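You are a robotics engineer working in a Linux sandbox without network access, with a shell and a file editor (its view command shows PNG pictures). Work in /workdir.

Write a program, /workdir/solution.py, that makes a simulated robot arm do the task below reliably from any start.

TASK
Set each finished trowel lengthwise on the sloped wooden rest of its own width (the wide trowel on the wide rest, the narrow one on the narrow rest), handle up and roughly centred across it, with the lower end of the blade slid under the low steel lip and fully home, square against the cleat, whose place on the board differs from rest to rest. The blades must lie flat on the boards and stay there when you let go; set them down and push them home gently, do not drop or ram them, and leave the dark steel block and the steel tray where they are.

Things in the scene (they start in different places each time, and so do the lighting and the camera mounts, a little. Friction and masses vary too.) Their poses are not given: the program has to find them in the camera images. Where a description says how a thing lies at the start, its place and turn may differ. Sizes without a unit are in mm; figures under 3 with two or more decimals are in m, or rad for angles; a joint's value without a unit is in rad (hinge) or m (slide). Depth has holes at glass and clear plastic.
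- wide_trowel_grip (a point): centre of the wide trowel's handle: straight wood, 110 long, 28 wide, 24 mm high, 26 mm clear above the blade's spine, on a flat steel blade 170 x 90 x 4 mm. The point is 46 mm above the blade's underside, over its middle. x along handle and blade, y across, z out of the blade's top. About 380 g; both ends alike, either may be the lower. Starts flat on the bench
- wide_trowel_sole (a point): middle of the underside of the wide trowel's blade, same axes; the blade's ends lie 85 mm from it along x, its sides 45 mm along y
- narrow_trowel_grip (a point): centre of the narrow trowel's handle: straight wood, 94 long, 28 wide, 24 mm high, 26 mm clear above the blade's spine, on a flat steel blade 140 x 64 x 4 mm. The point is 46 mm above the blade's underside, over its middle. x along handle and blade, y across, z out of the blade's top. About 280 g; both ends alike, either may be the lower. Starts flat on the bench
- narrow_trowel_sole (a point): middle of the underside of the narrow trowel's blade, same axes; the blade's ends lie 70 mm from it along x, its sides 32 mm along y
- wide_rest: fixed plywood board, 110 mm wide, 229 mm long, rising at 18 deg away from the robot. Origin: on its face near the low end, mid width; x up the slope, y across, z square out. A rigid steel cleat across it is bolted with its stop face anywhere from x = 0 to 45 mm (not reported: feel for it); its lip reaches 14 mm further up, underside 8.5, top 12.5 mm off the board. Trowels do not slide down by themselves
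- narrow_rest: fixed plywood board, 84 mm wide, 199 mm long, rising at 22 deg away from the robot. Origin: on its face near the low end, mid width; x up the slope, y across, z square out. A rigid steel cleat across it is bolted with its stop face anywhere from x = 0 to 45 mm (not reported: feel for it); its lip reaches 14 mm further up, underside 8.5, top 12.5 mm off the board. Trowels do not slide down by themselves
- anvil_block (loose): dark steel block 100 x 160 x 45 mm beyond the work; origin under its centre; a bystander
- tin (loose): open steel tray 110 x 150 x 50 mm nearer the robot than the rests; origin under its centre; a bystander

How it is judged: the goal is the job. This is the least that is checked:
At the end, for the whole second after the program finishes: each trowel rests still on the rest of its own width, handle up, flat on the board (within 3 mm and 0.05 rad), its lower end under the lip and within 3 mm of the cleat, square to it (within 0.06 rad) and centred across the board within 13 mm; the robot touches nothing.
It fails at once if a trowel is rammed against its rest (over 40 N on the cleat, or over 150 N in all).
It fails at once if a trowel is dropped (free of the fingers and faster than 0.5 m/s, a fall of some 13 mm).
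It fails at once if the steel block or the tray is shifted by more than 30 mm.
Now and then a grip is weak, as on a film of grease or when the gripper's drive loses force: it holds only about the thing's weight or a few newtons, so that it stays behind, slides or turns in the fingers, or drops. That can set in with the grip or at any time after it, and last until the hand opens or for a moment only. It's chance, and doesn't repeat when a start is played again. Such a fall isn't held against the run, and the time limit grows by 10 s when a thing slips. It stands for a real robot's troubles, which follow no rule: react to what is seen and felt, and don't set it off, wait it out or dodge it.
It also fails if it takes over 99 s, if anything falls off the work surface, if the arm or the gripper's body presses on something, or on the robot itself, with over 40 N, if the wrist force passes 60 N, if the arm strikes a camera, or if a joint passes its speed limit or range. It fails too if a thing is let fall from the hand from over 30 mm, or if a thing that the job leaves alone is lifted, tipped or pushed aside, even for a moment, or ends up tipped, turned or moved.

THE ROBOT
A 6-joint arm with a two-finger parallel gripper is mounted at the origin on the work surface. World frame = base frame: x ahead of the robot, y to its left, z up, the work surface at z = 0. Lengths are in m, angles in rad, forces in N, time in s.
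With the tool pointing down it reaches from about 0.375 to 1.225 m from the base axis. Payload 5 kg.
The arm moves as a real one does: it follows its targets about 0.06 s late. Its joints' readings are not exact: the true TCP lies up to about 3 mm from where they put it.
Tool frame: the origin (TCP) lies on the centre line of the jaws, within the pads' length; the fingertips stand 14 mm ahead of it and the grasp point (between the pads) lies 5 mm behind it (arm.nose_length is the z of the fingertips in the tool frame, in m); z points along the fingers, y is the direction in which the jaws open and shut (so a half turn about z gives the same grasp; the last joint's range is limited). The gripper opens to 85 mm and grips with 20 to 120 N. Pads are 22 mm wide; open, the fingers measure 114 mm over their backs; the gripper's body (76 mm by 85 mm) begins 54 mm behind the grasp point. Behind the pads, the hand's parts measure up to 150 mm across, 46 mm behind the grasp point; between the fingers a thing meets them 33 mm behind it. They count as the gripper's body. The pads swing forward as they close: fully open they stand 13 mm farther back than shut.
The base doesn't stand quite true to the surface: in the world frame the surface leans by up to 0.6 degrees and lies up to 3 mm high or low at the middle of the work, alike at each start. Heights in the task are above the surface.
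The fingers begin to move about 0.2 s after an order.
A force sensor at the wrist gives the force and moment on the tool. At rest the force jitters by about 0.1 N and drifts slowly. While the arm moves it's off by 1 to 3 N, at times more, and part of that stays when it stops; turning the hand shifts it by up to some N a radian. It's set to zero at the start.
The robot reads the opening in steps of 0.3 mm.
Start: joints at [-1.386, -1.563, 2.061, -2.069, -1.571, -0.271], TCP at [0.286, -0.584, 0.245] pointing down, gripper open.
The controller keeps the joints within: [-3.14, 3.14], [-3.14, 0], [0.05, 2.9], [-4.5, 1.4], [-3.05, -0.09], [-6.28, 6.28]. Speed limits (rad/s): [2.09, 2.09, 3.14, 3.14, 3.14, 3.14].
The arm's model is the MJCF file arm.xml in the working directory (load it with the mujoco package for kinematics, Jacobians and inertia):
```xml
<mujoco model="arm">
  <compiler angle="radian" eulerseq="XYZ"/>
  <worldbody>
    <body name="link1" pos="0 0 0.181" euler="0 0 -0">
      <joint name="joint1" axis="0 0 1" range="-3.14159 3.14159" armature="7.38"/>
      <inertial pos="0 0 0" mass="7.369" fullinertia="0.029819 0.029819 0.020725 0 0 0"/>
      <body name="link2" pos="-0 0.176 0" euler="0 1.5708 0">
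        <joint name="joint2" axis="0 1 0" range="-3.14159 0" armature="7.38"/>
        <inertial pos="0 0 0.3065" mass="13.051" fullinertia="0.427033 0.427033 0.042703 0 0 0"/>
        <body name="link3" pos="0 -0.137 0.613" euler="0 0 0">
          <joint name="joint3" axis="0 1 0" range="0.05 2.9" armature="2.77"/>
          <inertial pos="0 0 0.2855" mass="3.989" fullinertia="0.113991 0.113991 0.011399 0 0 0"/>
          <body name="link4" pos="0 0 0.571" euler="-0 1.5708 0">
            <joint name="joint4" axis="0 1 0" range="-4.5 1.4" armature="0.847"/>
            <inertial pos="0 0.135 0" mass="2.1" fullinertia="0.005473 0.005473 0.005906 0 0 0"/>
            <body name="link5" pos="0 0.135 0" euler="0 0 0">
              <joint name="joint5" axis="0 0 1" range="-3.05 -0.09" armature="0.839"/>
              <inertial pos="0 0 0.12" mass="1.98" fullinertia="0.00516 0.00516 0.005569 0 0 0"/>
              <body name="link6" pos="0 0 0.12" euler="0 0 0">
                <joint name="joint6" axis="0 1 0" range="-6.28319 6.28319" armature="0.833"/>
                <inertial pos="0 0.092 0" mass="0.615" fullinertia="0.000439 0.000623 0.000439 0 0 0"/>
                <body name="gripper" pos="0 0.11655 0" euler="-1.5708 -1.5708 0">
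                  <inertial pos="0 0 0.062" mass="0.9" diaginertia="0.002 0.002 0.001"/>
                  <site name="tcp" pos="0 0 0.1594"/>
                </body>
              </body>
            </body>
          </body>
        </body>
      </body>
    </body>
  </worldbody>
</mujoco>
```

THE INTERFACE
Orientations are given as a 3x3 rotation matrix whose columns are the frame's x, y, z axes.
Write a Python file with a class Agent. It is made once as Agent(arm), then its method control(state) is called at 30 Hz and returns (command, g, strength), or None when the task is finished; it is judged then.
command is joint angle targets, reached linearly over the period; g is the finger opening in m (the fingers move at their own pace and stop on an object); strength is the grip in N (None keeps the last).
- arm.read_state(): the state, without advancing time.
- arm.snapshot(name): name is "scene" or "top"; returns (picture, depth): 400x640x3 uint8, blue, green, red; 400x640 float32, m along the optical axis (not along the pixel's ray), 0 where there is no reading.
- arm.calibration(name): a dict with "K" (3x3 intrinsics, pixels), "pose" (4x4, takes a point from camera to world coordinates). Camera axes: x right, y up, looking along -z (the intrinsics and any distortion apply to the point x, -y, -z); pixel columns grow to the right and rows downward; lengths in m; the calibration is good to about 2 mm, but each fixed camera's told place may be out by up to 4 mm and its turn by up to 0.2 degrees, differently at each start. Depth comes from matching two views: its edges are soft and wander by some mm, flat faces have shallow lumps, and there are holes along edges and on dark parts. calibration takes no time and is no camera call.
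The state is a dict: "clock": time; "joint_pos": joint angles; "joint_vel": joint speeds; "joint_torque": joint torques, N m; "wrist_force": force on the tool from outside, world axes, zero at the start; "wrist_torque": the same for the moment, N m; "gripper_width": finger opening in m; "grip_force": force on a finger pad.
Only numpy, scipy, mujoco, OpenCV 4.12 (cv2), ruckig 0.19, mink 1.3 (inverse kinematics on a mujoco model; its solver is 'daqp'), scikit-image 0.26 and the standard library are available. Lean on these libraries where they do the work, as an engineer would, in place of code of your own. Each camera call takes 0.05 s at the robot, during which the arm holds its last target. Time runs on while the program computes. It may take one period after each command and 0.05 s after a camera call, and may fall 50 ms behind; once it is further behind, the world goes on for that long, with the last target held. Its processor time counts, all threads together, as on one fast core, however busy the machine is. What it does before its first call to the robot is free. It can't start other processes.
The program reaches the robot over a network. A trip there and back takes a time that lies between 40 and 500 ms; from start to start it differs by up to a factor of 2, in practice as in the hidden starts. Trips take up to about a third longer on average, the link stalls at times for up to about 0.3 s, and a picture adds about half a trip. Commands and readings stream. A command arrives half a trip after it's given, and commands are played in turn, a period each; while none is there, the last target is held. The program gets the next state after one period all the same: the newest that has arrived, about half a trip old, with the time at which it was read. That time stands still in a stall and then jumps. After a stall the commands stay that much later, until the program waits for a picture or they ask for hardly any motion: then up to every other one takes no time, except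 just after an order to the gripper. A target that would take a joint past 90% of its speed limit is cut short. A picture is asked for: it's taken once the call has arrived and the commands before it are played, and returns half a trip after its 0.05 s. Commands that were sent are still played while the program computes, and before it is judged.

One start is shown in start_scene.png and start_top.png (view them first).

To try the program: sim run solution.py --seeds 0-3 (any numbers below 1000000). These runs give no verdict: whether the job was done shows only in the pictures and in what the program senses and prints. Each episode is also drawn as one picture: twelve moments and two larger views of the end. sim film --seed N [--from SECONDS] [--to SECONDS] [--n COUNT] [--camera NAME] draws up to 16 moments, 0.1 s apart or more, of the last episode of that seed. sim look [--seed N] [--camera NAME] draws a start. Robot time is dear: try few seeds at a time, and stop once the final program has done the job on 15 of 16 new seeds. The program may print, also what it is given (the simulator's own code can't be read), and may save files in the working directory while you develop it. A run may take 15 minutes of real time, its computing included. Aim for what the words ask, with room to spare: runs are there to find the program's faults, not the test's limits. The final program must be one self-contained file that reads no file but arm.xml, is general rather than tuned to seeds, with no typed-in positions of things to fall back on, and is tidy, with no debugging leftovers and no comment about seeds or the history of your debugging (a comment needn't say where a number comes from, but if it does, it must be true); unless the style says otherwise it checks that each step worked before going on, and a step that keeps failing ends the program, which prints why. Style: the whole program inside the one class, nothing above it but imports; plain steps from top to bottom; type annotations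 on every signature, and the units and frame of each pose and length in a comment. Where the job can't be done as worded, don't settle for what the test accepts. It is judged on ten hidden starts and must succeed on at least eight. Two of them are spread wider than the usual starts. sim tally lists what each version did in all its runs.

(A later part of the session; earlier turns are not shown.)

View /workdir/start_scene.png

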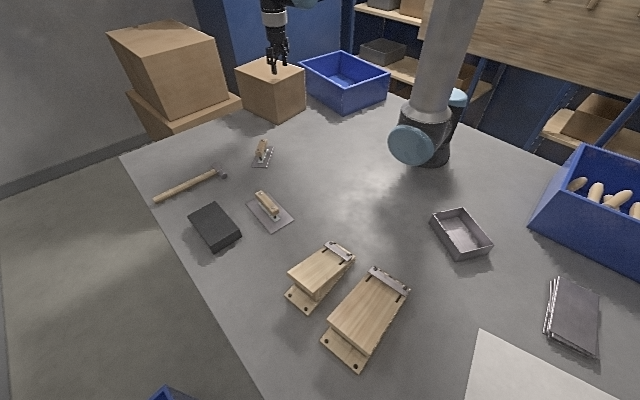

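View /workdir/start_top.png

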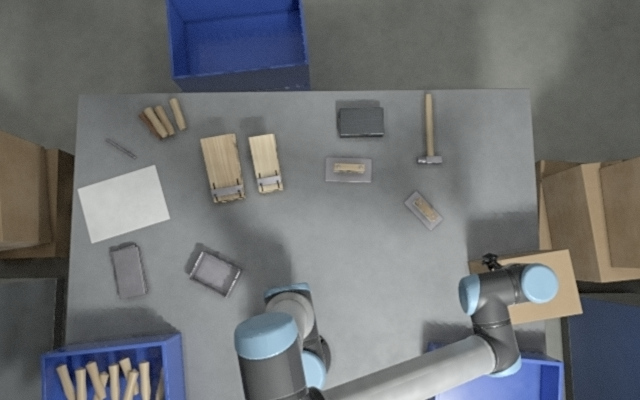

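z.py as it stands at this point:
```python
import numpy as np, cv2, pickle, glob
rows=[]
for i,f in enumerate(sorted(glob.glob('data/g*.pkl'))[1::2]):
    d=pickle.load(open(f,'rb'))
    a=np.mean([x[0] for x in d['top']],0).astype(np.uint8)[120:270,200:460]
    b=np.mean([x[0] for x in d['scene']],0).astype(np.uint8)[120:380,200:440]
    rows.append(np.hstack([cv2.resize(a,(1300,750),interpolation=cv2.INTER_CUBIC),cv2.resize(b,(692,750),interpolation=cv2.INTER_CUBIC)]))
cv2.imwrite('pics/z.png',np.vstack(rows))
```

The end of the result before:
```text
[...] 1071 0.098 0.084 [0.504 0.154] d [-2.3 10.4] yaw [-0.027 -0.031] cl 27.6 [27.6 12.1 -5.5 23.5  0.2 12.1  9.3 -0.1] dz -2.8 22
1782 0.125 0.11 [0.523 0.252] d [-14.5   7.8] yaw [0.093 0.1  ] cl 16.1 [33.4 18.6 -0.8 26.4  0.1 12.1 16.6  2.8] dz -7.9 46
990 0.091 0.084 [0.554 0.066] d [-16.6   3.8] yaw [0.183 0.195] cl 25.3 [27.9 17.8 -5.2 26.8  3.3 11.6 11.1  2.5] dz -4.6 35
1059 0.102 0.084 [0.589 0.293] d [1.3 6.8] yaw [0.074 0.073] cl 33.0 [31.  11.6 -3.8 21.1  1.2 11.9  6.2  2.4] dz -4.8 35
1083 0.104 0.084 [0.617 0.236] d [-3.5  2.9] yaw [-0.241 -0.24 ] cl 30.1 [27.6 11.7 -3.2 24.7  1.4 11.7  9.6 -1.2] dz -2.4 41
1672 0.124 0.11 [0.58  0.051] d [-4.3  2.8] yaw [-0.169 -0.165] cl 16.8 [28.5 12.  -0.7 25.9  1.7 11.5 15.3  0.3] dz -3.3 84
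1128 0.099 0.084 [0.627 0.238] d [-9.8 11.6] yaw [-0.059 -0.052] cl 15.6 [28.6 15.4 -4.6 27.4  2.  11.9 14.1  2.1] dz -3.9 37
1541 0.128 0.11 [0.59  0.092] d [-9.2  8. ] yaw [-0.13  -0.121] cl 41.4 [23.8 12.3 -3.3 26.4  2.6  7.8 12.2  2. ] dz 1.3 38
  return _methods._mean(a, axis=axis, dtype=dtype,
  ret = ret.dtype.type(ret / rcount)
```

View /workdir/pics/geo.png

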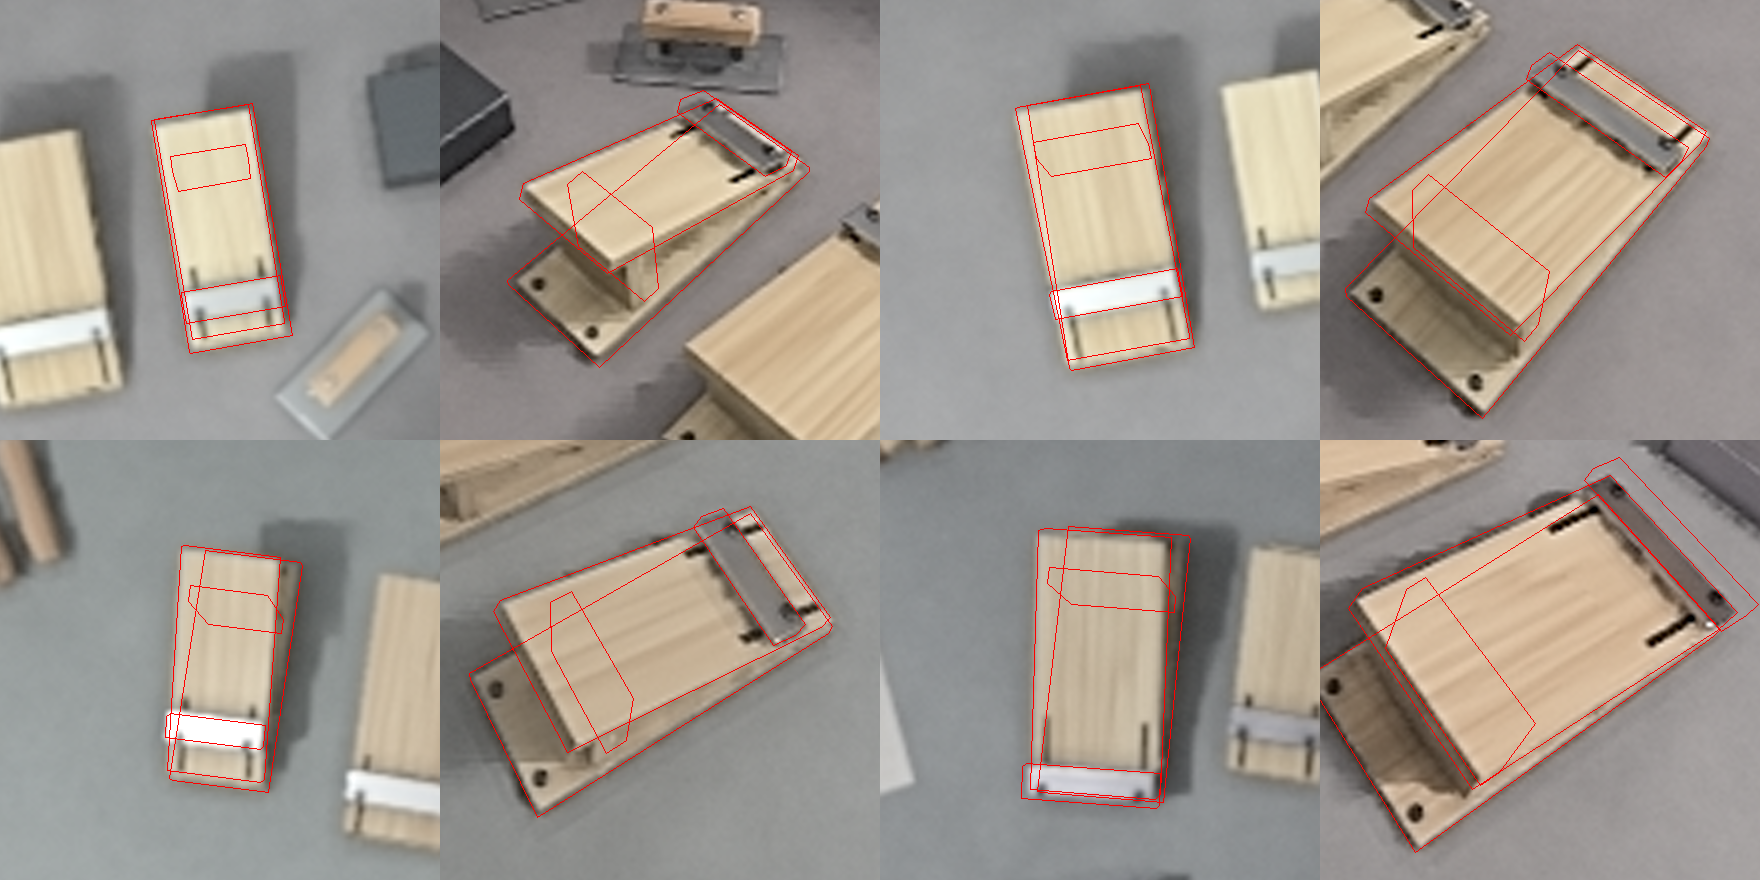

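```bash
cd /workdir; cat > head.py <<'E'
import itertools
from collections.abc import Callable, Generator
from dataclasses import dataclass
from typing import Any

import cv2
import mink
import mujoco
import numpy as np
import ruckig
from scipy.optimize import least_squares
from scipy.spatial.transform import Rotation
from scipy.special import expit


class Agent:
    """Puts two trowels on their rests: look, pick, set down, slide home, look again.

    Lengths are in m, angles in rad, forces in N, times in s. A pose is a 4x4 matrix in the
    world frame unless its comment names another frame. The frames are:
      bench   z = 0 on the work surface, otherwise as the world;
      board   origin on the board's face at the middle of its low edge, x up the slope, z out;
      trowel  origin under the middle of the blade, x along it, z towards the handle;
      tool    origin at the TCP, z along the fingers, y across the jaws.
    """

    class Failure(Exception):
        """The job cannot go on."""

    class Retry(Exception):
        """This attempt went wrong: let go, look again and start it afresh."""

    @dataclass(frozen=True)
    class Size:
        """A trowel and the rest that belongs to it (m; slope in rad)."""
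        name: str
        blade_length: float
        blade_width: float
        handle_length: float
        board_length: float
        board_width: float
        slope: float

    @dataclass
    class View:
        """One camera's picture, levelled on the bench."""
        K: np.ndarray       # intrinsics, pixels
        pose: np.ndarray    # camera pose in the world, m
        points: np.ndarray  # 400x640x3, world frame, m; NaN without a reading
        wood: np.ndarray    # 400x640, how much warmer than the bench the colour is

    @dataclass
    class Rest:
        size: "Agent.Size"
        pose: np.ndarray        # board frame in the world, m, from both cameras
        seen: list[np.ndarray]  # the same as each camera has it
        stop: float             # x of the cleat's stop face as seen, board frame, m

    @dataclass
    class Trowel:
        size: "Agent.Size"
        pose: np.ndarray            # trowel frame in the world, m
        rest: "Agent.Rest | None"   # the rest that it lies on, if any

    SIZES = (Size("wide", 0.170, 0.090, 0.110, 0.229, 0.110, np.radians(18)),
             Size("narrow", 0.140, 0.064, 0.094, 0.199, 0.084, np.radians(22)))
    CAMERAS = ("top", "scene")
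    CAMERA_WEIGHTS = (0.5, 0.5)
    GRIP_HEIGHT = 0.046     # handle's centre above the sole, m
    HANDLE_WIDTH = 0.028    # m
    HANDLE_HEIGHT = 0.024   # m
    LIP_REACH = 0.014       # up the slope from the stop face, m
    LIP_TOP = 0.0125        # above the board, m
    BOARD_FOOT = 0.025      # board's low edge above the bench, m (measured in pictures)
    PLYWOOD = 0.012         # thickness of board and base plate, m (measured in pictures)
    WOOD = 0.04             # least value of View.wood on wood
E
cat > see.py <<'E'

    # ------------------------------------------------------------------ geometry

    @staticmethod
    def frame(x: float = 0.0, y: float = 0.0, z: float = 0.0,
              yaw: float = 0.0, pitch: float = 0.0, roll: float = 0.0) -> np.ndarray:
        """Pose from a shift (m) and turns (rad) about z, the new y and the new x."""
        pose = np.eye(4)
        pose[:3, :3] = Rotation.from_euler("ZYX", [yaw, pitch, roll]).as_matrix()
        pose[:3, 3] = x, y, z
        return pose

    @staticmethod
    def local(pose: np.ndarray, points: np.ndarray) -> np.ndarray:
        """World points (m) in the frame of a pose."""
        return (points - pose[:3, 3]) @ pose[:3, :3]

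    @staticmethod
    def between(start: np.ndarray, end: np.ndarray, share: float) -> np.ndarray:
        """The pose a share of the way from one pose to another."""
        turn = Rotation.from_matrix(start[:3, :3].T @ end[:3, :3]).as_rotvec()
        pose = start + share * (end - start)
        pose[:3, :3] = start[:3, :3] @ Rotation.from_rotvec(share * turn).as_matrix()
        return pose

    @staticmethod
    def box(pose: np.ndarray, x: tuple[float, float], width: float,
            z: tuple[float, float]) -> np.ndarray:
        """World corners (m) of a box given in the frame of a pose and centred on its y = 0."""
        corners = np.array(list(itertools.product(x, (-width / 2, width / 2), z)))
        return corners @ pose[:3, :3].T + pose[:3, 3]

    # ------------------------------------------------------------------ pictures

    @staticmethod
    def unproject(depth: np.ndarray, K: np.ndarray, pose: np.ndarray) -> np.ndarray:
        """World points (m) of a depth picture (m) taken from a camera pose."""
        row, column = np.indices(depth.shape)
        rays = np.dstack([(column - K[0, 2]) / K[0, 0], (K[1, 2] - row) / K[1, 1],
                          -np.ones(depth.shape)])
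        return rays * np.where(depth > 0, depth, np.nan)[..., None] @ pose[:3, :3].T + pose[:3, 3]

    @staticmethod
    def in_reach(points: np.ndarray) -> np.ndarray:
        """Which world points (m) lie ahead of the robot and within its reach."""
        radius = np.hypot(points[..., 0], points[..., 1])
        return (points[..., 0] > 0.2) & (radius > 0.33) & (radius < 1.15)

    def project(self, view: View, points: np.ndarray) -> np.ndarray:
        """Pixel columns and rows of world points (m)."""
        rays = self.local(view.pose, points) * (1, -1, -1)
        return (rays / rays[:, 2:]) @ view.K[:2].T

    def level_cameras(self, depths: list[np.ndarray]) -> None:
        """Find the bench, and tilt each camera's told pose so that both agree on it."""
        told = [self.arm.calibration(name) for name in self.CAMERAS]
        planes = []  # z = a x + b y + c, world frame, m
        for depth, camera in zip(depths, told):
            points = self.unproject(depth, camera["K"], camera["pose"])[::3, ::3]
            points = points[self.in_reach(points)]
            terms, plane = np.c_[points[:, :2], np.ones(len(points))], np.zeros(3)
            for band in (0.025, 0.015, 0.010, 0.008):
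                near = np.abs(terms @ plane - points[:, 2]) < band
                plane = np.linalg.lstsq(terms[near], points[near, 2], rcond=None)[0]
            planes.append(plane)
        middle = np.median(terms[near], axis=0)
        slope = np.mean(planes, axis=0)[:2]
        height = np.dot((0.2, 0.8), np.dot(planes, middle))  # the nearer camera ranges better
        self.bench = self.frame(z=height - slope @ middle[:2], pitch=-slope[0], roll=slope[1])
        for camera, plane in zip(told, planes):
            tilt = self.frame(pitch=plane[0] - slope[0], roll=slope[1] - plane[1])
            pose = camera["pose"].copy()
            pose[:3, :3] = tilt[:3, :3] @ pose[:3, :3]
            self.cameras.append((camera["K"], pose))

    def look(self) -> list[View]:
        """Take a picture with each camera."""
        shots = [self.arm.snapshot(name) for name in self.CAMERAS]
        if not self.cameras:
            self.level_cameras([depth for _, depth in shots])
        views = []
        for (picture, depth), (K, pose) in zip(shots, self.cameras):
            # Scale the depth so that the bench comes out at its height.
            points = self.unproject(depth, K, pose)
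            height = self.local(self.bench, points)[..., 2]
            on_bench = self.in_reach(points) & (np.abs(height) < 0.02)
            eye = self.local(self.bench, pose[:3, 3])[2]  # camera above the bench, m
            points = pose[:3, 3] + (points - pose[:3, 3]) * eye / (eye - np.median(height[on_bench]))
            colour = picture.astype(np.float32)
            wood = (colour[..., 2] - colour[..., 0]) / (cv2.GaussianBlur(colour.sum(2), (0, 0), 1.5) + 10)
            views.append(self.View(K, pose, points, wood - np.median(wood[on_bench])))
        return views

    @staticmethod
    def blobs(view: View, mask: np.ndarray, least: int) -> list[np.ndarray]:
        """World points (m) of each connected patch of a mask that has enough pixels."""
        count, labels, stats, _ = cv2.connectedComponentsWithStats(mask.astype(np.uint8))
        return [view.points[labels == i] for i in range(1, count) if stats[i, cv2.CC_STAT_AREA] >= least]

    def cover(self, view: View, boxes: list[np.ndarray], pixels: np.ndarray) -> np.ndarray:
        """How far boxes (world corners, m) cover each pixel, 0 to 1, blurred as colour is."""
        outside = np.full(len(pixels), np.inf)  # distance from the outline, pixels
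        for corners in boxes:
            image = self.project(view, corners)
            hull = image[cv2.convexHull(image.astype(np.float32), returnPoints=False)[:, 0]]
            normals = (np.roll(hull, -1, axis=0) - hull)[:, ::-1] * (1, -1)
            normals /= np.linalg.norm(normals, axis=1, keepdims=True)
            edges = normals @ pixels.T - (normals * hull).sum(1, keepdims=True)
            outside = np.minimum(outside, edges.max(0))
        return expit(-outside / 0.9)

    def match(self, view: View, paint: Callable[[np.ndarray, np.ndarray], np.ndarray],
              guess: np.ndarray, corners: np.ndarray) -> tuple[np.ndarray, float]:
        """Fit paint(values, pixels) to the wood seen around some world corners (m).

        Returns the values and the root mean square misfit, as a share of the wood's colour.
        """
        window = np.zeros(view.wood.shape, np.uint8)
        cv2.fillConvexPoly(window, cv2.convexHull(self.project(view, corners).round().astype(np.int32)), 1)
        rows, columns = np.nonzero(cv2.dilate(window, np.ones((11, 11))))
        if len(rows) < 100:
            return guess, np.inf
        pixels, wood = np.c_[columns, rows].astype(float), view.wood[rows, columns]

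        def misfit(values: np.ndarray) -> np.ndarray:
            painted = paint(values, pixels)
            terms = np.c_[painted, np.ones(len(painted))]
            gain, level = np.linalg.lstsq(terms, wood, rcond=None)[0]
            return painted - (wood - level) / max(gain, self.WOOD)

        fit = least_squares(lambda step: misfit(guess + 0.005 * step), np.zeros(len(guess)),
                            loss="soft_l1", f_scale=0.3, x_scale="jac", ftol=1e-3, max_nfev=20)
        return guess + 0.005 * fit.x, float(np.sqrt(np.mean(fit.fun ** 2)))

    # ------------------------------------------------------------------ finding the rests

    def board_pose(self, size: Size, x: float, y: float, yaw: float) -> np.ndarray:
        """Board frame in the world from its place (m) and turn (rad) in the bench frame."""
        return self.bench @ self.frame(x, y, self.BOARD_FOOT, yaw, -size.slope)

    def rest_boxes(self, size: Size, pose: np.ndarray) -> list[np.ndarray]:
        """World corners (m) of a rest's board, base plate and prop."""
        level = pose @ self.frame(pitch=size.slope)
        run, rise = size.board_length * np.cos(size.slope), size.board_length * np.sin(size.slope)
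        floor = -self.BOARD_FOOT
        return [self.box(pose, (0, size.board_length), size.board_width, (-self.PLYWOOD, 0)),
                self.box(level, (-0.004, run + 0.024), size.board_width, (floor, floor + self.PLYWOOD)),
                self.box(level, (run - 0.035, run - 0.020), size.board_width - 0.016, (floor, rise - 0.02))]

    def paint_rest(self, view: View, size: Size, pose: np.ndarray, stop: float,
                   pixels: np.ndarray) -> np.ndarray:
        """How much wood a rest shows at each pixel; stop is in the board frame, m."""
        cleat = self.box(pose, (stop - 0.012, stop + self.LIP_REACH), size.board_width + 0.004,
                         (0, self.LIP_TOP))
        return self.cover(view, self.rest_boxes(size, pose), pixels) * (1 - self.cover(view, [cleat], pixels))

    def fit_rest(self, view: View, size: Size, guess: np.ndarray) -> tuple[np.ndarray, float]:
        """Fit a rest's x, y, yaw (bench frame; m, rad) and stop (board frame, m)."""
        def paint(values: np.ndarray, pixels: np.ndarray) -> np.ndarray:
            return self.paint_rest(view, size, self.board_pose(size, *values[:3]), values[3], pixels)

        return self.match(view, paint, guess, np.vstack(self.rest_boxes(size, self.board_pose(size, *guess[:3]))))

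    def guess_rest(self, view: View, size: Size, crest: np.ndarray) -> np.ndarray:
        """Rough values for fit_rest from points on the board's high part (bench frame, m)."""
        centre = np.median(crest[:, :2], axis=0)
        gradient = np.linalg.lstsq(np.c_[crest[:, :2], np.ones(len(crest))], crest[:, 2], rcond=None)[0]
        yaw = np.arctan2(gradient[1], gradient[0])
        uphill = np.array([np.cos(yaw), np.sin(yaw)])
        run = size.board_length * np.cos(size.slope) - np.percentile((crest[:, :2] - centre) @ uphill, 98)
        return np.r_[centre - run * uphill, yaw, 0.035]

    def find_rests(self, views: list[View]) -> list[Rest]:
        """The wide and the narrow rest."""
        top = views[0]
        height = self.local(self.bench, top.points)[..., 2]
        high_wood = self.in_reach(top.points) & (top.wood > self.WOOD) & (height > 0.06) & (height < 0.125)
        high_wood = cv2.morphologyEx(high_wood.astype(np.uint8), cv2.MORPH_OPEN, np.ones((3, 3)))
        crests = [self.local(self.bench, blob) for blob in self.blobs(top, high_wood, 250)]
        if len(crests) < 2:
            raise self.Failure("the two rests are not to be seen")
        fits = {}
        for (i, crest), size in itertools.product(enumerate(crests), self.SIZES):
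            rough, _ = self.fit_rest(top, size, self.guess_rest(top, size, crest))
            fits[i, size] = self.fit_rest(top, size, rough)
        order = min(itertools.permutations(range(len(crests)), 2),
                    key=lambda pair: sum(fits[key][1] for key in zip(pair, self.SIZES)))
        rests = []
        for i, size in zip(order, self.SIZES):
            above, misfit = fits[i, size]
            aside, _ = self.fit_rest(views[1], size, above)
            print(size.name, above.round(4), round(misfit,3), ((aside-above)*1e3).round(1), round(_,3), [round(v[1],2) for k,v in fits.items() if k[1]==size])  #DBG
            if misfit > 0.3:
                raise self.Failure(f"nothing looks like the {size.name} rest")
            both = np.dot(self.CAMERA_WEIGHTS, (above, aside))
            seen = [self.board_pose(size, *values[:3]) for values in (above, aside)]
            rests.append(self.Rest(size, self.board_pose(size, *both[:3]), seen, above[3]))
        return rests
E
cat > t1.py <<'E'
import pickle,glob,time,numpy as np
exec(open('head.py').read()+open('see.py').read())
class Arm:
    def __init__(s,d): s.d=d
    def snapshot(s,n): return s.d[n][0]
    def calibration(s,n): return s.d[n+'_cal']
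for f in sorted(glob.glob('data/g*.pkl')):
    a=Agent();a.arm=Arm(pickle.load(open(f,'rb')));a.cameras=[]
    t=time.process_time();V=a.look();t1=time.process_time();R=a.find_rests(V);print(round(t1-t,2),round(time.process_time()-t1,2))
E
OMP_NUM_THREADS=1 OPENBLAS_NUM_THREADS=1 python3 t1.py
```

```text
wide [0.515  0.1617 0.1619 0.054 ] 0.091 [ 1.2 -3.4 -1.  -5.5] 0.105 [0.24, 0.09]
narrow [0.5626 0.001  0.1482 0.0348] 0.109 [ 2.4 -1.  -4.2 -9.7] 0.132 [0.11, 0.42]
0.09 0.22
wide [ 0.5636  0.1161 -0.1776  0.0403] 0.07 [-5.2 -5.6  2.4 -1.9] 0.079 [0.28, 0.07]
narrow [ 0.6201  0.286  -0.1327  0.0421] 0.083 [-3.9 -4.3  4.7 -3.2] 0.095 [0.08, 0.39]
0.09 0.22
wide [0.4721 0.2249 0.0341 0.0435] 0.071 [-2.2  2.8  3.1 -7.7] 0.132 [0.07, 0.29]
narrow [ 0.5068  0.0664 -0.0403  0.0268] 0.069 [ -2.    4.    5.  -14.6] 0.07 [0.33, 0.07]
0.06 0.23
wide [ 0.4674  0.0927 -0.1461  0.0119] 0.094 [-6.5  0.8 -1.1 -5. ] 0.098 [0.28, 0.09]
narrow [ 0.5129  0.2747 -0.2405  0.0183] 0.085 [ -5.   -0.8  -4.4 -14.6] 0.114 [0.08, 0.33]
0.08 0.24
wide [ 0.4778  0.3185 -0.093   0.01  ] 0.11 [  0.7   1.7  17.6 -17.8] 0.116 [0.11, 0.29]
narrow [ 0.4937  0.16   -0.1716  0.0437] 0.068 [ 3.1  1.5 14.8 -6. ] 0.103 [0.48, 0.07]
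0.07 0.21
wide [ 0.4141  0.1005 -0.0454  0.029 ] 0.078 [ 0.2 -0.1 13.7 -6.3] 0.083 [0.32, 0.08]
narrow [ 0.4522  0.2771 -0.0744  0.0373] 0.056 [ 1.2  0.8  2.3 -7.4] 0.077 [0.06, 0.29]
0.06 0.16
wide [ 0.4626 -0.0139 -0.1556  0.0201] 0.078 [ 0.3 -0.6 21.8 -4.7] 0.149 [0.28, 0.08]
narrow [ 0.5082  0.152  -0.2199  0.0339] 0.068 [ 1.6  1.1  4.9 -3.6] 0.255 [0.07, 0.3]
0.07 0.27
wide [ 0.4897  0.3552 -0.0961  0.0348] 0.058 [ 4.6  1.8 -0.6 -6.6] 0.104 [0.06, 0.31]
narrow [ 0.495   0.1655 -0.0279  0.0335] 0.056 [ 4.3  2.8 -1.9 -9.6] 0.078 [0.34, 0.06]
0.06 0.21
wide [0.5206 0.2662 0.0923 0.0136] 0.102 [-12.1  -2.4   7.   -8.1] 0.102 [0.25, 0.1]
narrow [0.5482 0.0771 0.1781 0.0287] 0.094 [-10.   -0.9   4.  -13. ] 0.113 [0.09, 0.46]
0.07 0.2
wide [0.5771 0.1271 0.1007 0.0313] 0.079 [-2.1  3.9  8.4 -5.4] 0.109 [0.08, 0.3]
narrow [0.5877 0.2985 0.0723 0.0384] 0.073 [-2.4  4.  -0.3 -4.9] 0.095 [0.37, 0.07]
0.07 0.23
wide [ 0.5714  0.0562 -0.1692  0.0147] 0.083 [ 0.3 -1.1  2.4 -2.2] 0.181 [0.27, 0.08]
narrow [ 0.6073  0.242  -0.2426  0.0322] 0.066 [ 1.4 -1.   4.6 -2.6] 0.134 [0.07, 0.27]
0.06 0.19
wide [ 0.5877  0.1025 -0.1316  0.0404] 0.1 [-8.1  2.5  8.6 -0.2] 0.09 [0.25, 0.1]
narrow [ 0.6251  0.2504 -0.0644  0.0162] 0.11 [-7.2  4.5  6.8 -6.2] 0.075 [0.11, 0.39]
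0.07 0.21
```

```bash
cd /workdir; python3 - <<'E'
s=open('head.py').read()
s=s.replace('''        pose: np.ndarray        # board frame in the world, m, from both cameras
        seen: list[np.ndarray]  # the same as each camera has it
        stop: float             # x of the cleat's stop face as seen, board frame, m
''','''        pose: np.ndarray  # board frame in the world, m
        stop: float       # x of the cleat's stop face as seen, board frame, m
''').replace("    CAMERA_WEIGHTS = (0.5, 0.5)\n","")
s+='''    PERIOD = 1 / 30         # s
    OPENING = 0.062         # of the fingers around a handle, m
    Steps = Generator[None, None, Any]  # yields once for each control period
'''
open('head.py','w').write(s)
s=open('see.py').read()
i=s.index("        rests = []\n")
s=s[:i]+'''        above = [fits[key] for key in zip(order, self.SIZES)]
        if max(misfit for _, misfit in above) > 0.22:
            raise self.Failure("nothing looks like a wide and a narrow rest")
        aside = [self.fit_rest(views[1], size, values) for size, (values, _) in zip(self.SIZES, above)]
        # Each camera's told place is a little out: move both to where they agree on the rests.
        gap = np.average([b[0][:2] - a[0][:2] for a, b in zip(above, aside)], axis=0,
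                         weights=[1 / (misfit ** 2 + 1e-3) + 1e-6 for _, misfit in aside])
        shift = np.r_[np.clip(gap, -0.02, 0.02) / 2, 0]  # world frame, m
        for view, sign in zip(views, (1, -1)):
            view.pose[:3, 3] += sign * shift
            view.points += sign * shift
        return [self.Rest(size, self.board_pose(size, x + shift[0], y + shift[1], yaw), stop)
                for size, ((x, y, yaw, stop), _) in zip(self.SIZES, above)]

    # ------------------------------------------------------------------ finding the trowels

    def over(self, rest: Rest, points: np.ndarray, margin: float) -> np.ndarray:
        """Which world points (m) lie straight above or below a board widened by a margin (m)."""
        level = self.local(rest.pose @ self.frame(pitch=rest.size.slope), points)
        run = rest.size.board_length * np.cos(rest.size.slope)
        return ((np.abs(level[..., 0] - run / 2) < run / 2 + margin)
                & (np.abs(level[..., 1]) < rest.size.board_width / 2 + margin))

    def handle_box(self, size: Size, pose: np.ndarray) -> np.ndarray:
        """World corners (m) of a trowel's handle."""
        return self.box(pose, (-size.handle_length / 2, size.handle_length / 2), self.HANDLE_WIDTH,
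                        (self.GRIP_HEIGHT - self.HANDLE_HEIGHT / 2, self.GRIP_HEIGHT + self.HANDLE_HEIGHT / 2))

    def blade_box(self, size: Size, pose: np.ndarray) -> np.ndarray:
        """World corners (m) of a trowel's blade."""
        return self.box(pose, (-size.blade_length / 2, size.blade_length / 2), size.blade_width, (0, 0.004))

    def fit_trowel(self, view: View, size: Size, handle: np.ndarray) -> tuple[Trowel, float]:
        """The trowel that lies flat under some points of a handle (world, m), and its misfit."""
        rest = next((r for r in self.rests if self.over(r, np.median(handle, axis=0), 0.01)), None)
        floor = rest.pose if rest else self.bench
        flat = self.local(floor, handle)[:, :2]
        axis = np.linalg.svd(flat - flat.mean(0), full_matrices=False)[2][0]
        guess = np.r_[flat.mean(0), np.arctan(axis[1] / (axis[0] + 1e-9))]

        def place(values: np.ndarray) -> np.ndarray:
            return floor @ self.frame(values[0], values[1], yaw=values[2])

        def paint(values: np.ndarray, pixels: np.ndarray) -> np.ndarray:
            pose = place(values)
            behind = sum(self.paint_rest(view, r.size, r.pose, r.stop, pixels) for r in self.rests)
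            behind *= 1 - self.cover(view, [self.blade_box(size, pose)], pixels)
            return np.maximum(behind, self.cover(view, [self.handle_box(size, pose)], pixels))

        window = np.vstack([self.blade_box(self.SIZES[0], place(guess)), self.handle_box(size, place(guess))])
        values, misfit = self.match(view, paint, guess, window)
        return self.Trowel(size, place(values), rest), misfit

    def find_trowels(self, views: list[View]) -> list[Trowel]:
        """The wide and the narrow trowel."""
        top = views[0]
        height = self.local(self.bench, top.points)[..., 2]
        for rest in self.rests:
            height = np.where(self.over(rest, top.points, 0.012), self.local(rest.pose, top.points)[..., 2], height)
        raised_wood = self.in_reach(top.points) & (top.wood > self.WOOD) & (height > 0.028) & (height < 0.12)
        handles = [blob for blob in self.blobs(top, raised_wood, 50) if len(blob) < 450]
        if len(handles) < 2:
            raise self.Failure("the two trowels are not to be seen")
        fits = {(i, size): self.fit_trowel(top, size, handle)
                for (i, handle), size in itertools.product(enumerate(handles), self.SIZES)}
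        order = min(itertools.permutations(range(len(handles)), 2),
                    key=lambda pair: sum(fits[key][1] for key in zip(pair, self.SIZES)))
        print([len(h) for h in handles], [round(v[1],3) for v in fits.values()], order)  #DBG
        return [fits[key][0] for key in zip(order, self.SIZES)]
'''
open('see.py','w').write(s)
s=open('t1.py').read()
s=s.replace("R=a.find_rests(V);","a.rests=a.find_rests(V);T=a.find_trowels(V);").replace("print(round(t1-t,2),round(time.process_time()-t1,2))","print(round(t1-t,2),round(time.process_time()-t1,2))")
s+='''    for t in T:
        u,m=a.fit_trowel(V[1],t.size,a.handle_box(t.size,t.pose));D=np.linalg.inv(t.pose)@u.pose
        print('   ',t.size.name,t.pose[:3,3].round(3),((u.pose-t.pose)[:2,3]*1e3).round(1),round(np.arctan(D[1,0]/D[0,0]),3),round(m,3))
'''
open('t1.py','w').write(s)
E
OMP_NUM_THREADS=1 OPENBLAS_NUM_THREADS=1 python3 t1.py
```

```text
[436, 202, 192, 61, 56] [0.348, 0.356, 0.063, 0.065, 0.107, 0.055, 0.379, 0.386, 0.272, 0.272] (1, 2)
0.1 0.58
    wide [ 0.588 -0.323 -0.004] [2.2 1.9] 0.017 0.059
    narrow [ 0.539 -0.103 -0.002] [ 0.2 -0.2] 0.004 0.076
[383, 223, 224, 54] [0.333, 0.337, 0.057, 0.061, 0.109, 0.056, 0.243, 0.242] (1, 2)
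0.07 0.5
    wide [ 0.672 -0.087 -0.002] [1.1 0.4] -0.001 0.068
    narrow [ 0.469 -0.423 -0.003] [-0.3  1.9] 0.013 0.076
[54, 376, 242, 222, 74] [0.411, 0.403, 0.318, 0.326, 0.075, 0.084, 0.089, 0.06, 0.249, 0.249] (2, 3)
0.06 0.53
    wide [ 0.518 -0.285  0.001] [5.1 4.1] -0.029 0.084
    narrow [ 0.413 -0.413  0.001] [7.1 9.6] 0.133 0.307
[406, 219, 234, 54] [0.355, 0.383, 0.108, 0.063, 0.056, 0.07, 1.154, 0.29] (2, 1)
0.07 0.49
    wide [ 0.554 -0.303 -0.003] [2.8 1.5] -0.001 0.142
    narrow [ 0.638 -0.176 -0.003] [2.3 0.6] 0.006 0.05
[423, 249, 215, 53, 81] [0.335, 0.342, 0.053, 0.07, 0.101, 0.053, 0.439, 0.441, 0.238, 0.238] (1, 2)
0.06 0.55
    wide [ 0.544 -0.284  0.001] [3.3 0.3] -0.025 0.065
    narrow [ 0.446 -0.446  0.001] [5.9 4. ] -0.053 0.139
[409, 68, 254, 185, 119] [0.343, 0.352, 0.437, 0.429, 0.052, 0.058, 0.104, 0.053, 0.978, 0.272] (2, 3)
0.07 0.43
    wide [ 0.648 -0.282  0.003] [1.  2.1] 0.038 0.084
    narrow [ 0.587 -0.138  0.004] [-0.1  0.1] -0.04 0.072
[373, 207, 228, 79] [0.317, 0.305, 0.102, 0.049, 0.051, 0.059, 0.303, 0.306] (2, 1)
0.07 0.57
    wide [ 0.534 -0.439 -0.001] [4.8 1.4] 0.019 0.215
    narrow [ 0.586 -0.26   0.   ] [3.2 0.9] 0.025 0.063
[55, 223, 247, 58] [0.331, 0.322, 0.106, 0.058, 0.067, 0.068, 0.941, 0.93] (2, 1)
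0.07 0.43
    wide [ 0.431 -0.278  0.002] [2.8 2.9] -0.013 0.062
    narrow [ 0.459 -0.472  0.001] [2.9 8.1] -0.107 0.162
[374, 186, 238, 57] [0.331, 0.337, 0.117, 0.062, 0.077, 0.071, 0.383, 0.34] (2, 1)
0.06 0.44
    wide [ 0.461 -0.433 -0.003] [3.4 1.7] -0.059 0.06
    narrow [ 0.616 -0.146 -0.002] [ 1.9 -0.5] -0.013 0.079
[191, 229, 127] [0.058, 0.06, 0.128, 0.07, 0.203, 0.203] (0, 1)
0.07 0.46
    wide [ 0.571 -0.14  -0.001] [-0.  -0.7] 0.011 0.096
    narrow [ 0.383 -0.409 -0.001] [ 1.5 -1.2] 0.036 0.077
[69, 362, 206, 224] [0.461, 0.454, 0.327, 0.318, 0.106, 0.053, 0.06, 0.063] (3, 2)
0.06 0.44
    wide [ 0.409 -0.308 -0.001] [ 0.4 -3.7] -0.039 0.09
    narrow [ 0.526 -0.121 -0.001] [ 1.5 -0.7] -0.033 0.089
[449, 221, 206, 59] [0.335, 0.34, 0.107, 0.056, 0.059, 0.057, 0.245, 0.245] (2, 1)
0.06 0.46
    wide [ 0.576 -0.295 -0.003] [ 1.5 -2.2] -0.024 0.06
    narrow [ 0.649 -0.073 -0.002] [ 1.8 -1.1] -0.058 0.074
```

```bash
cd /workdir; cat > t2.py <<'E'
exec(open('t1.py').read().split('for f in')[0].replace("read()+open('see.py').read()","read()+''.join(l for l in open('see.py') if '#DBG' not in l)"))
import dataclasses
for f in sorted(glob.glob('data/g*.pkl')):
    a=Agent();a.arm=Arm(pickle.load(open(f,'rb')));a.cameras=[]
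    V=a.look();a.rests=a.find_rests(V);T=a.find_trowels(V);o=[]
    for t in T:
        Ls=np.arange(.08,.12,.002);m=[a.fit_trowel(V[0],dataclasses.replace(t.size,handle_length=L),a.handle_box(t.size,t.pose))[1] for L in Ls]
        o.append((Ls[np.argmin(m)].round(3),round(min(m),3)))
    print(o)
E
OMP_NUM_THREADS=1 OPENBLAS_NUM_THREADS=1 python3 t2.py
```

```text
[(np.float64(0.102), 0.055), (np.float64(0.088), 0.053)]
[(np.float64(0.104), 0.052), (np.float64(0.088), 0.05)]
[(np.float64(0.106), 0.074), (np.float64(0.096), 0.06)]
[(np.float64(0.106), 0.053), (np.float64(0.086), 0.057)]
[(np.float64(0.106), 0.052), (np.float64(0.088), 0.047)]
[(np.float64(0.104), 0.046), (np.float64(0.088), 0.049)]
[(np.float64(0.104), 0.045), (np.float64(0.088), 0.043)]
[(np.float64(0.102), 0.061), (np.float64(0.088), 0.052)]
[(np.float64(0.1), 0.067), (np.float64(0.086), 0.053)]
[(np.float64(0.102), 0.051), (np.float64(0.084), 0.056)]
[(np.float64(0.102), 0.053), (np.float64(0.088), 0.048)]
[(np.float64(0.102), 0.05), (np.float64(0.088), 0.052)]
```

```bash
cd /workdir; python3 - <<'E'
s=open('see.py').read()
s=s.replace('''        return self.box(pose, (-size.handle_length / 2, size.handle_length / 2), self.HANDLE_WIDTH,
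''','''        half = size.handle_length / 2 - 0.003  # its ends show a little short in the blurred colour
        return self.box(pose, (-half, half), self.HANDLE_WIDTH,
''')
open('see.py','w').write(s)
E
cat > job.py <<'E'

    def __init__(self, arm: Any) -> None:
        self.arm = arm
        model = mujoco.MjModel.from_xml_path("arm.xml")
        self.commanded = mink.Configuration(model)
        self.measured = mink.Configuration(model)
        self.task = mink.FrameTask("tcp", "site", position_cost=1.0, orientation_cost=1.0)
        self.limits = [mink.ConfigurationLimit(model)]
        self.cameras: list[tuple[np.ndarray, np.ndarray]] = []  # intrinsics and pose of each
        self.bench = np.eye(4)  # bench frame in the world, m
        self.rests: list[Agent.Rest] = []
        self.state: dict[str, Any] = {}
        self.tool = np.eye(4)    # tool pose as last read, world frame, m
        self.target = np.eye(4)  # tool pose as last commanded, world frame, m
        self.opening, self.strength = 0.085, 40.0  # m, N
        self.steps = self.job()

    def control(self, state: dict[str, Any]) -> tuple[np.ndarray, float, float] | None:
        self.state = state
        self.measured.update(state["joint_pos"])
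        self.tool = self.measured.get_transform_frame_to_world("tcp", "site").as_matrix()
        try:
            next(self.steps)
        except StopIteration:
            return None
        return self.commanded.q, self.opening, self.strength

    def job(self) -> Steps:
        self.commanded.update(self.state["joint_pos"])
        self.target = self.tool.copy()
        lookout = self.tool.copy()
        views = self.look()
        self.rests = self.find_rests(views)
        trowels = self.find_trowels(views)
        for trowel, rest in zip(trowels, self.rests):
            self.opening = self.OPENING
            g = self.grasp_on(trowel.pose)
            yield from self.move(self.frame(z=0.15) @ g)
            yield from self.move(g, 0.15)
            yield from self.settle()
            self.tag='close'
            self.opening, self.strength = 0.0, 60.0
            yield from self.wait(1.5)
            self.tag='lift'
            yield from self.move(self.frame(z=0.15) @ g, 0.2)
            yield from self.wait(1.0)
            self.tag='carry'
            p = self.grasp_on(rest.pose @ self.frame(x=rest.stop + 0.03 + rest.size.blade_length / 2))
            yield from self.move(p @ self.frame(z=-0.07))
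            yield from self.move(p @ self.frame(z=-0.012), 0.1)
            yield from self.settle()
            yield from self.wait(0.5)
            self.tag='down'
            r = yield from self.feel(-rest.pose[:3, 2], 0.025, 5.0, 0.005)
            print('down', r, self.local(p, self.target[:3,3]))
            self.tag='hold'
            yield from self.wait(1.0)
            self.tag='open'
            self.opening = 0.04
            yield from self.wait(1.2)
            self.tag='regrip'
            self.opening, self.strength = 0.0, 30.0
            yield from self.wait(1.2)
            self.tag='slide'
            r = yield from self.feel(-rest.pose[:3, 0], 0.05, 9.0, 0.008)
            print('slide', r, self.local(p, self.target[:3,3]))
            self.tag='hold2'
            yield from self.wait(1.0)
            self.tag='open2'
            self.opening = self.OPENING
            yield from self.wait(1.2)
            self.tag='away'
            yield from self.move(self.target @ self.frame(z=-0.09), 0.2)
        yield from self.move(lookout)
        yield from self.settle()
        for t in self.find_trowels(self.look()):
            if t.rest:
                D = np.linalg.inv(t.rest.pose) @ t.pose
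                print(t.size.name, t.rest.size.name, D[0,3]-t.size.blade_length/2-t.rest.stop, D[1,3], D[1,0])

    def grasp_on(self, trowel: np.ndarray) -> np.ndarray:
        poses = [trowel @ self.frame(z=self.GRIP_HEIGHT - 0.005, yaw=yaw, roll=np.pi) for yaw in (0, np.pi)]
        return max(poses, key=lambda pose: pose[:3, 0] @ self.target[:3, 0])

    def command(self, pose: np.ndarray) -> None:
        self.task.set_target(mink.SE3.from_matrix(pose))
        for _ in range(2):
            velocity = mink.solve_ik(self.commanded, [self.task], 1.0, "daqp", damping=1e-8, limits=self.limits)
            self.commanded.integrate_inplace(velocity, 1.0)
        self.target = pose

    def wait(self, duration: float) -> Steps:
        for _ in range(round(duration / self.PERIOD)):
            yield

    def settle(self) -> Steps:
        for _ in range(60):
            if np.abs(self.state["joint_pos"] - self.commanded.q).max() < 0.001 and np.abs(self.state["joint_vel"]).max() < 0.01:
                return
            yield
        print('unsettled')

    def move(self, goal: np.ndarray, speed: float = 0.5) -> Steps:
        start = self.target
        angle = Rotation.from_matrix(start[:3, :3].T @ goal[:3, :3]).magnitude()
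        length = max(np.linalg.norm(goal[:3, 3] - start[:3, 3]), 0.35 * angle, 1e-4)
        request, profile = ruckig.InputParameter(1), ruckig.Trajectory(1)
        request.target_position = [length]
        request.max_velocity, request.max_acceleration, request.max_jerk = [speed], [1.0], [8.0]
        ruckig.Ruckig(1).calculate(request, profile)
        count = int(np.ceil(profile.duration / self.PERIOD))
        for step in range(1, count + 1):
            self.command(self.between(start, goal, profile.at_time(profile.duration * step / count)[0][0] / length))
            yield

    def feel(self, direction, reach, force, speed):
        start, zero, seen0 = self.target, self.state["wrist_force"].copy(), self.tool[:3,3].copy()
        s = 0
        while s < reach:
            if -(self.state["wrist_force"] - zero) @ direction > force:
                return True
            s = min(s + speed * self.PERIOD, max(s, (self.tool[:3,3]-seen0) @ direction + 0.003))
            self.command(self.frame(*(s * direction)) @ start)
            yield
        return False
E
cat > dbg.py <<'E'


_Base = Agent
class Agent(_Base):
    def __init__(s, arm):
        import time
        s.tag=''; s.log=[]; s.shots=[]; s.id=time.time_ns()
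        class A:
            def __getattr__(_, k): return getattr(arm,k)
            def snapshot(_, n):
                r=arm.snapshot(n); s.shots.append((n,r)); return r
        super().__init__(A())
    def control(s, st):
        import pickle
        r=None
        try:
            r=super().control(st)
            g=s.steps; names=[]
            while g is not None and hasattr(g,'gi_code'):
                names.append(g.gi_code.co_name); g=g.gi_yieldfrom
            s.log.append(dict(st, tag=s.tag or '/'.join(names[1:]), tool=s.tool.copy(), target=s.target.copy(), g=s.opening))
        finally:
            if r is None:
                pickle.dump(dict(log=s.log, shots=s.shots, cal={n:s.arm.calibration(n) for n in s.CAMERAS}, rests=[(x.pose,x.stop) for x in s.rests]), open('/workdir/data/r%d.pkl'%s.id,'wb'))
                print('log', s.id)
        return r
E
cat head.py job.py see.py dbg.py > dev.py; time sim run dev.py --seeds 0-1
```

```text
seed 0: ran (45.45 s, 0.88 s of it while the program computed)
  peaks (forces smoothed over 0.04 s; joint_speed as a share of its limit): {'wrist_N': 35.0, 'joint_speed': 0.57}
  printed:
    [383, 223, 224, 54] [0.333, 0.342, 0.052, 0.073, 0.086, 0.05, 0.243, 0.236] (1, 2)
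    down True [-1.89178043e-17  1.89014642e-18  3.33333333e-04]
    slide True [-3.20000000e-03 -5.08537123e-18  3.33333333e-04]
    down True [3.45818668e-17 1.32609869e-17 2.16666667e-03]
    slide True [-3.51852469e-03  4.12809132e-17  2.16666667e-03]
    [419, 188, 251, 53, 71] [0.334, 0.343, 0.284, 0.13, 0.098, 0.386, 0.3, 0.322, 0.348, 0.3] (2, 1)
    wide wide 0.002126537823767212 0.0019147289730908623 0.00660084076985812
    narrow narrow 0.0022520506269200005 0.0023700122627743903 0.01366330987395941
    log 1799222487414206822
seed 1: ran (43.5 s, 0.86 s of it while the program computed)
  peaks (forces smoothed over 0.04 s; joint_speed as a share of its limit): {'wrist_N': 41.43, 'joint_speed': 0.76}
  printed:
    [436, 202, 192, 61, 56] [0.349, 0.362, 0.055, 0.078, 0.084, 0.05, 0.381, 0.39, 0.272, 0.272] (1, 2)
    down True [-1.00511044e-17 -8.20139793e-18  8.33333333e-04]
    slide True [ 3.20000000e-03 -9.48859001e-18  8.33333333e-04]
    down True [1.60609377e-17 1.18381964e-18 6.66666667e-04]
    slide True [ 3.20000000e-03 -5.99563737e-18  6.66666667e-04]
    [426, 189, 211, 55] [0.349, 0.361, 0.242, 0.116, 0.094, 0.401, 0.407, 0.354] (2, 1)
    wide wide 0.004605067566832502 0.006907974221918731 0.0013929858117248122
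    narrow narrow 0.0026875027858053804 0.006434937731178675 -0.004601893468679406
    log 1799222487412857660
seed 0 drawn, picture: /workdir/pics/film_14_0.png
seed 1 drawn, picture: /workdir/pics/film_14_1.png
2 run

real	0m36.505s
user	0m0.034s
sys	0m0.004s
```

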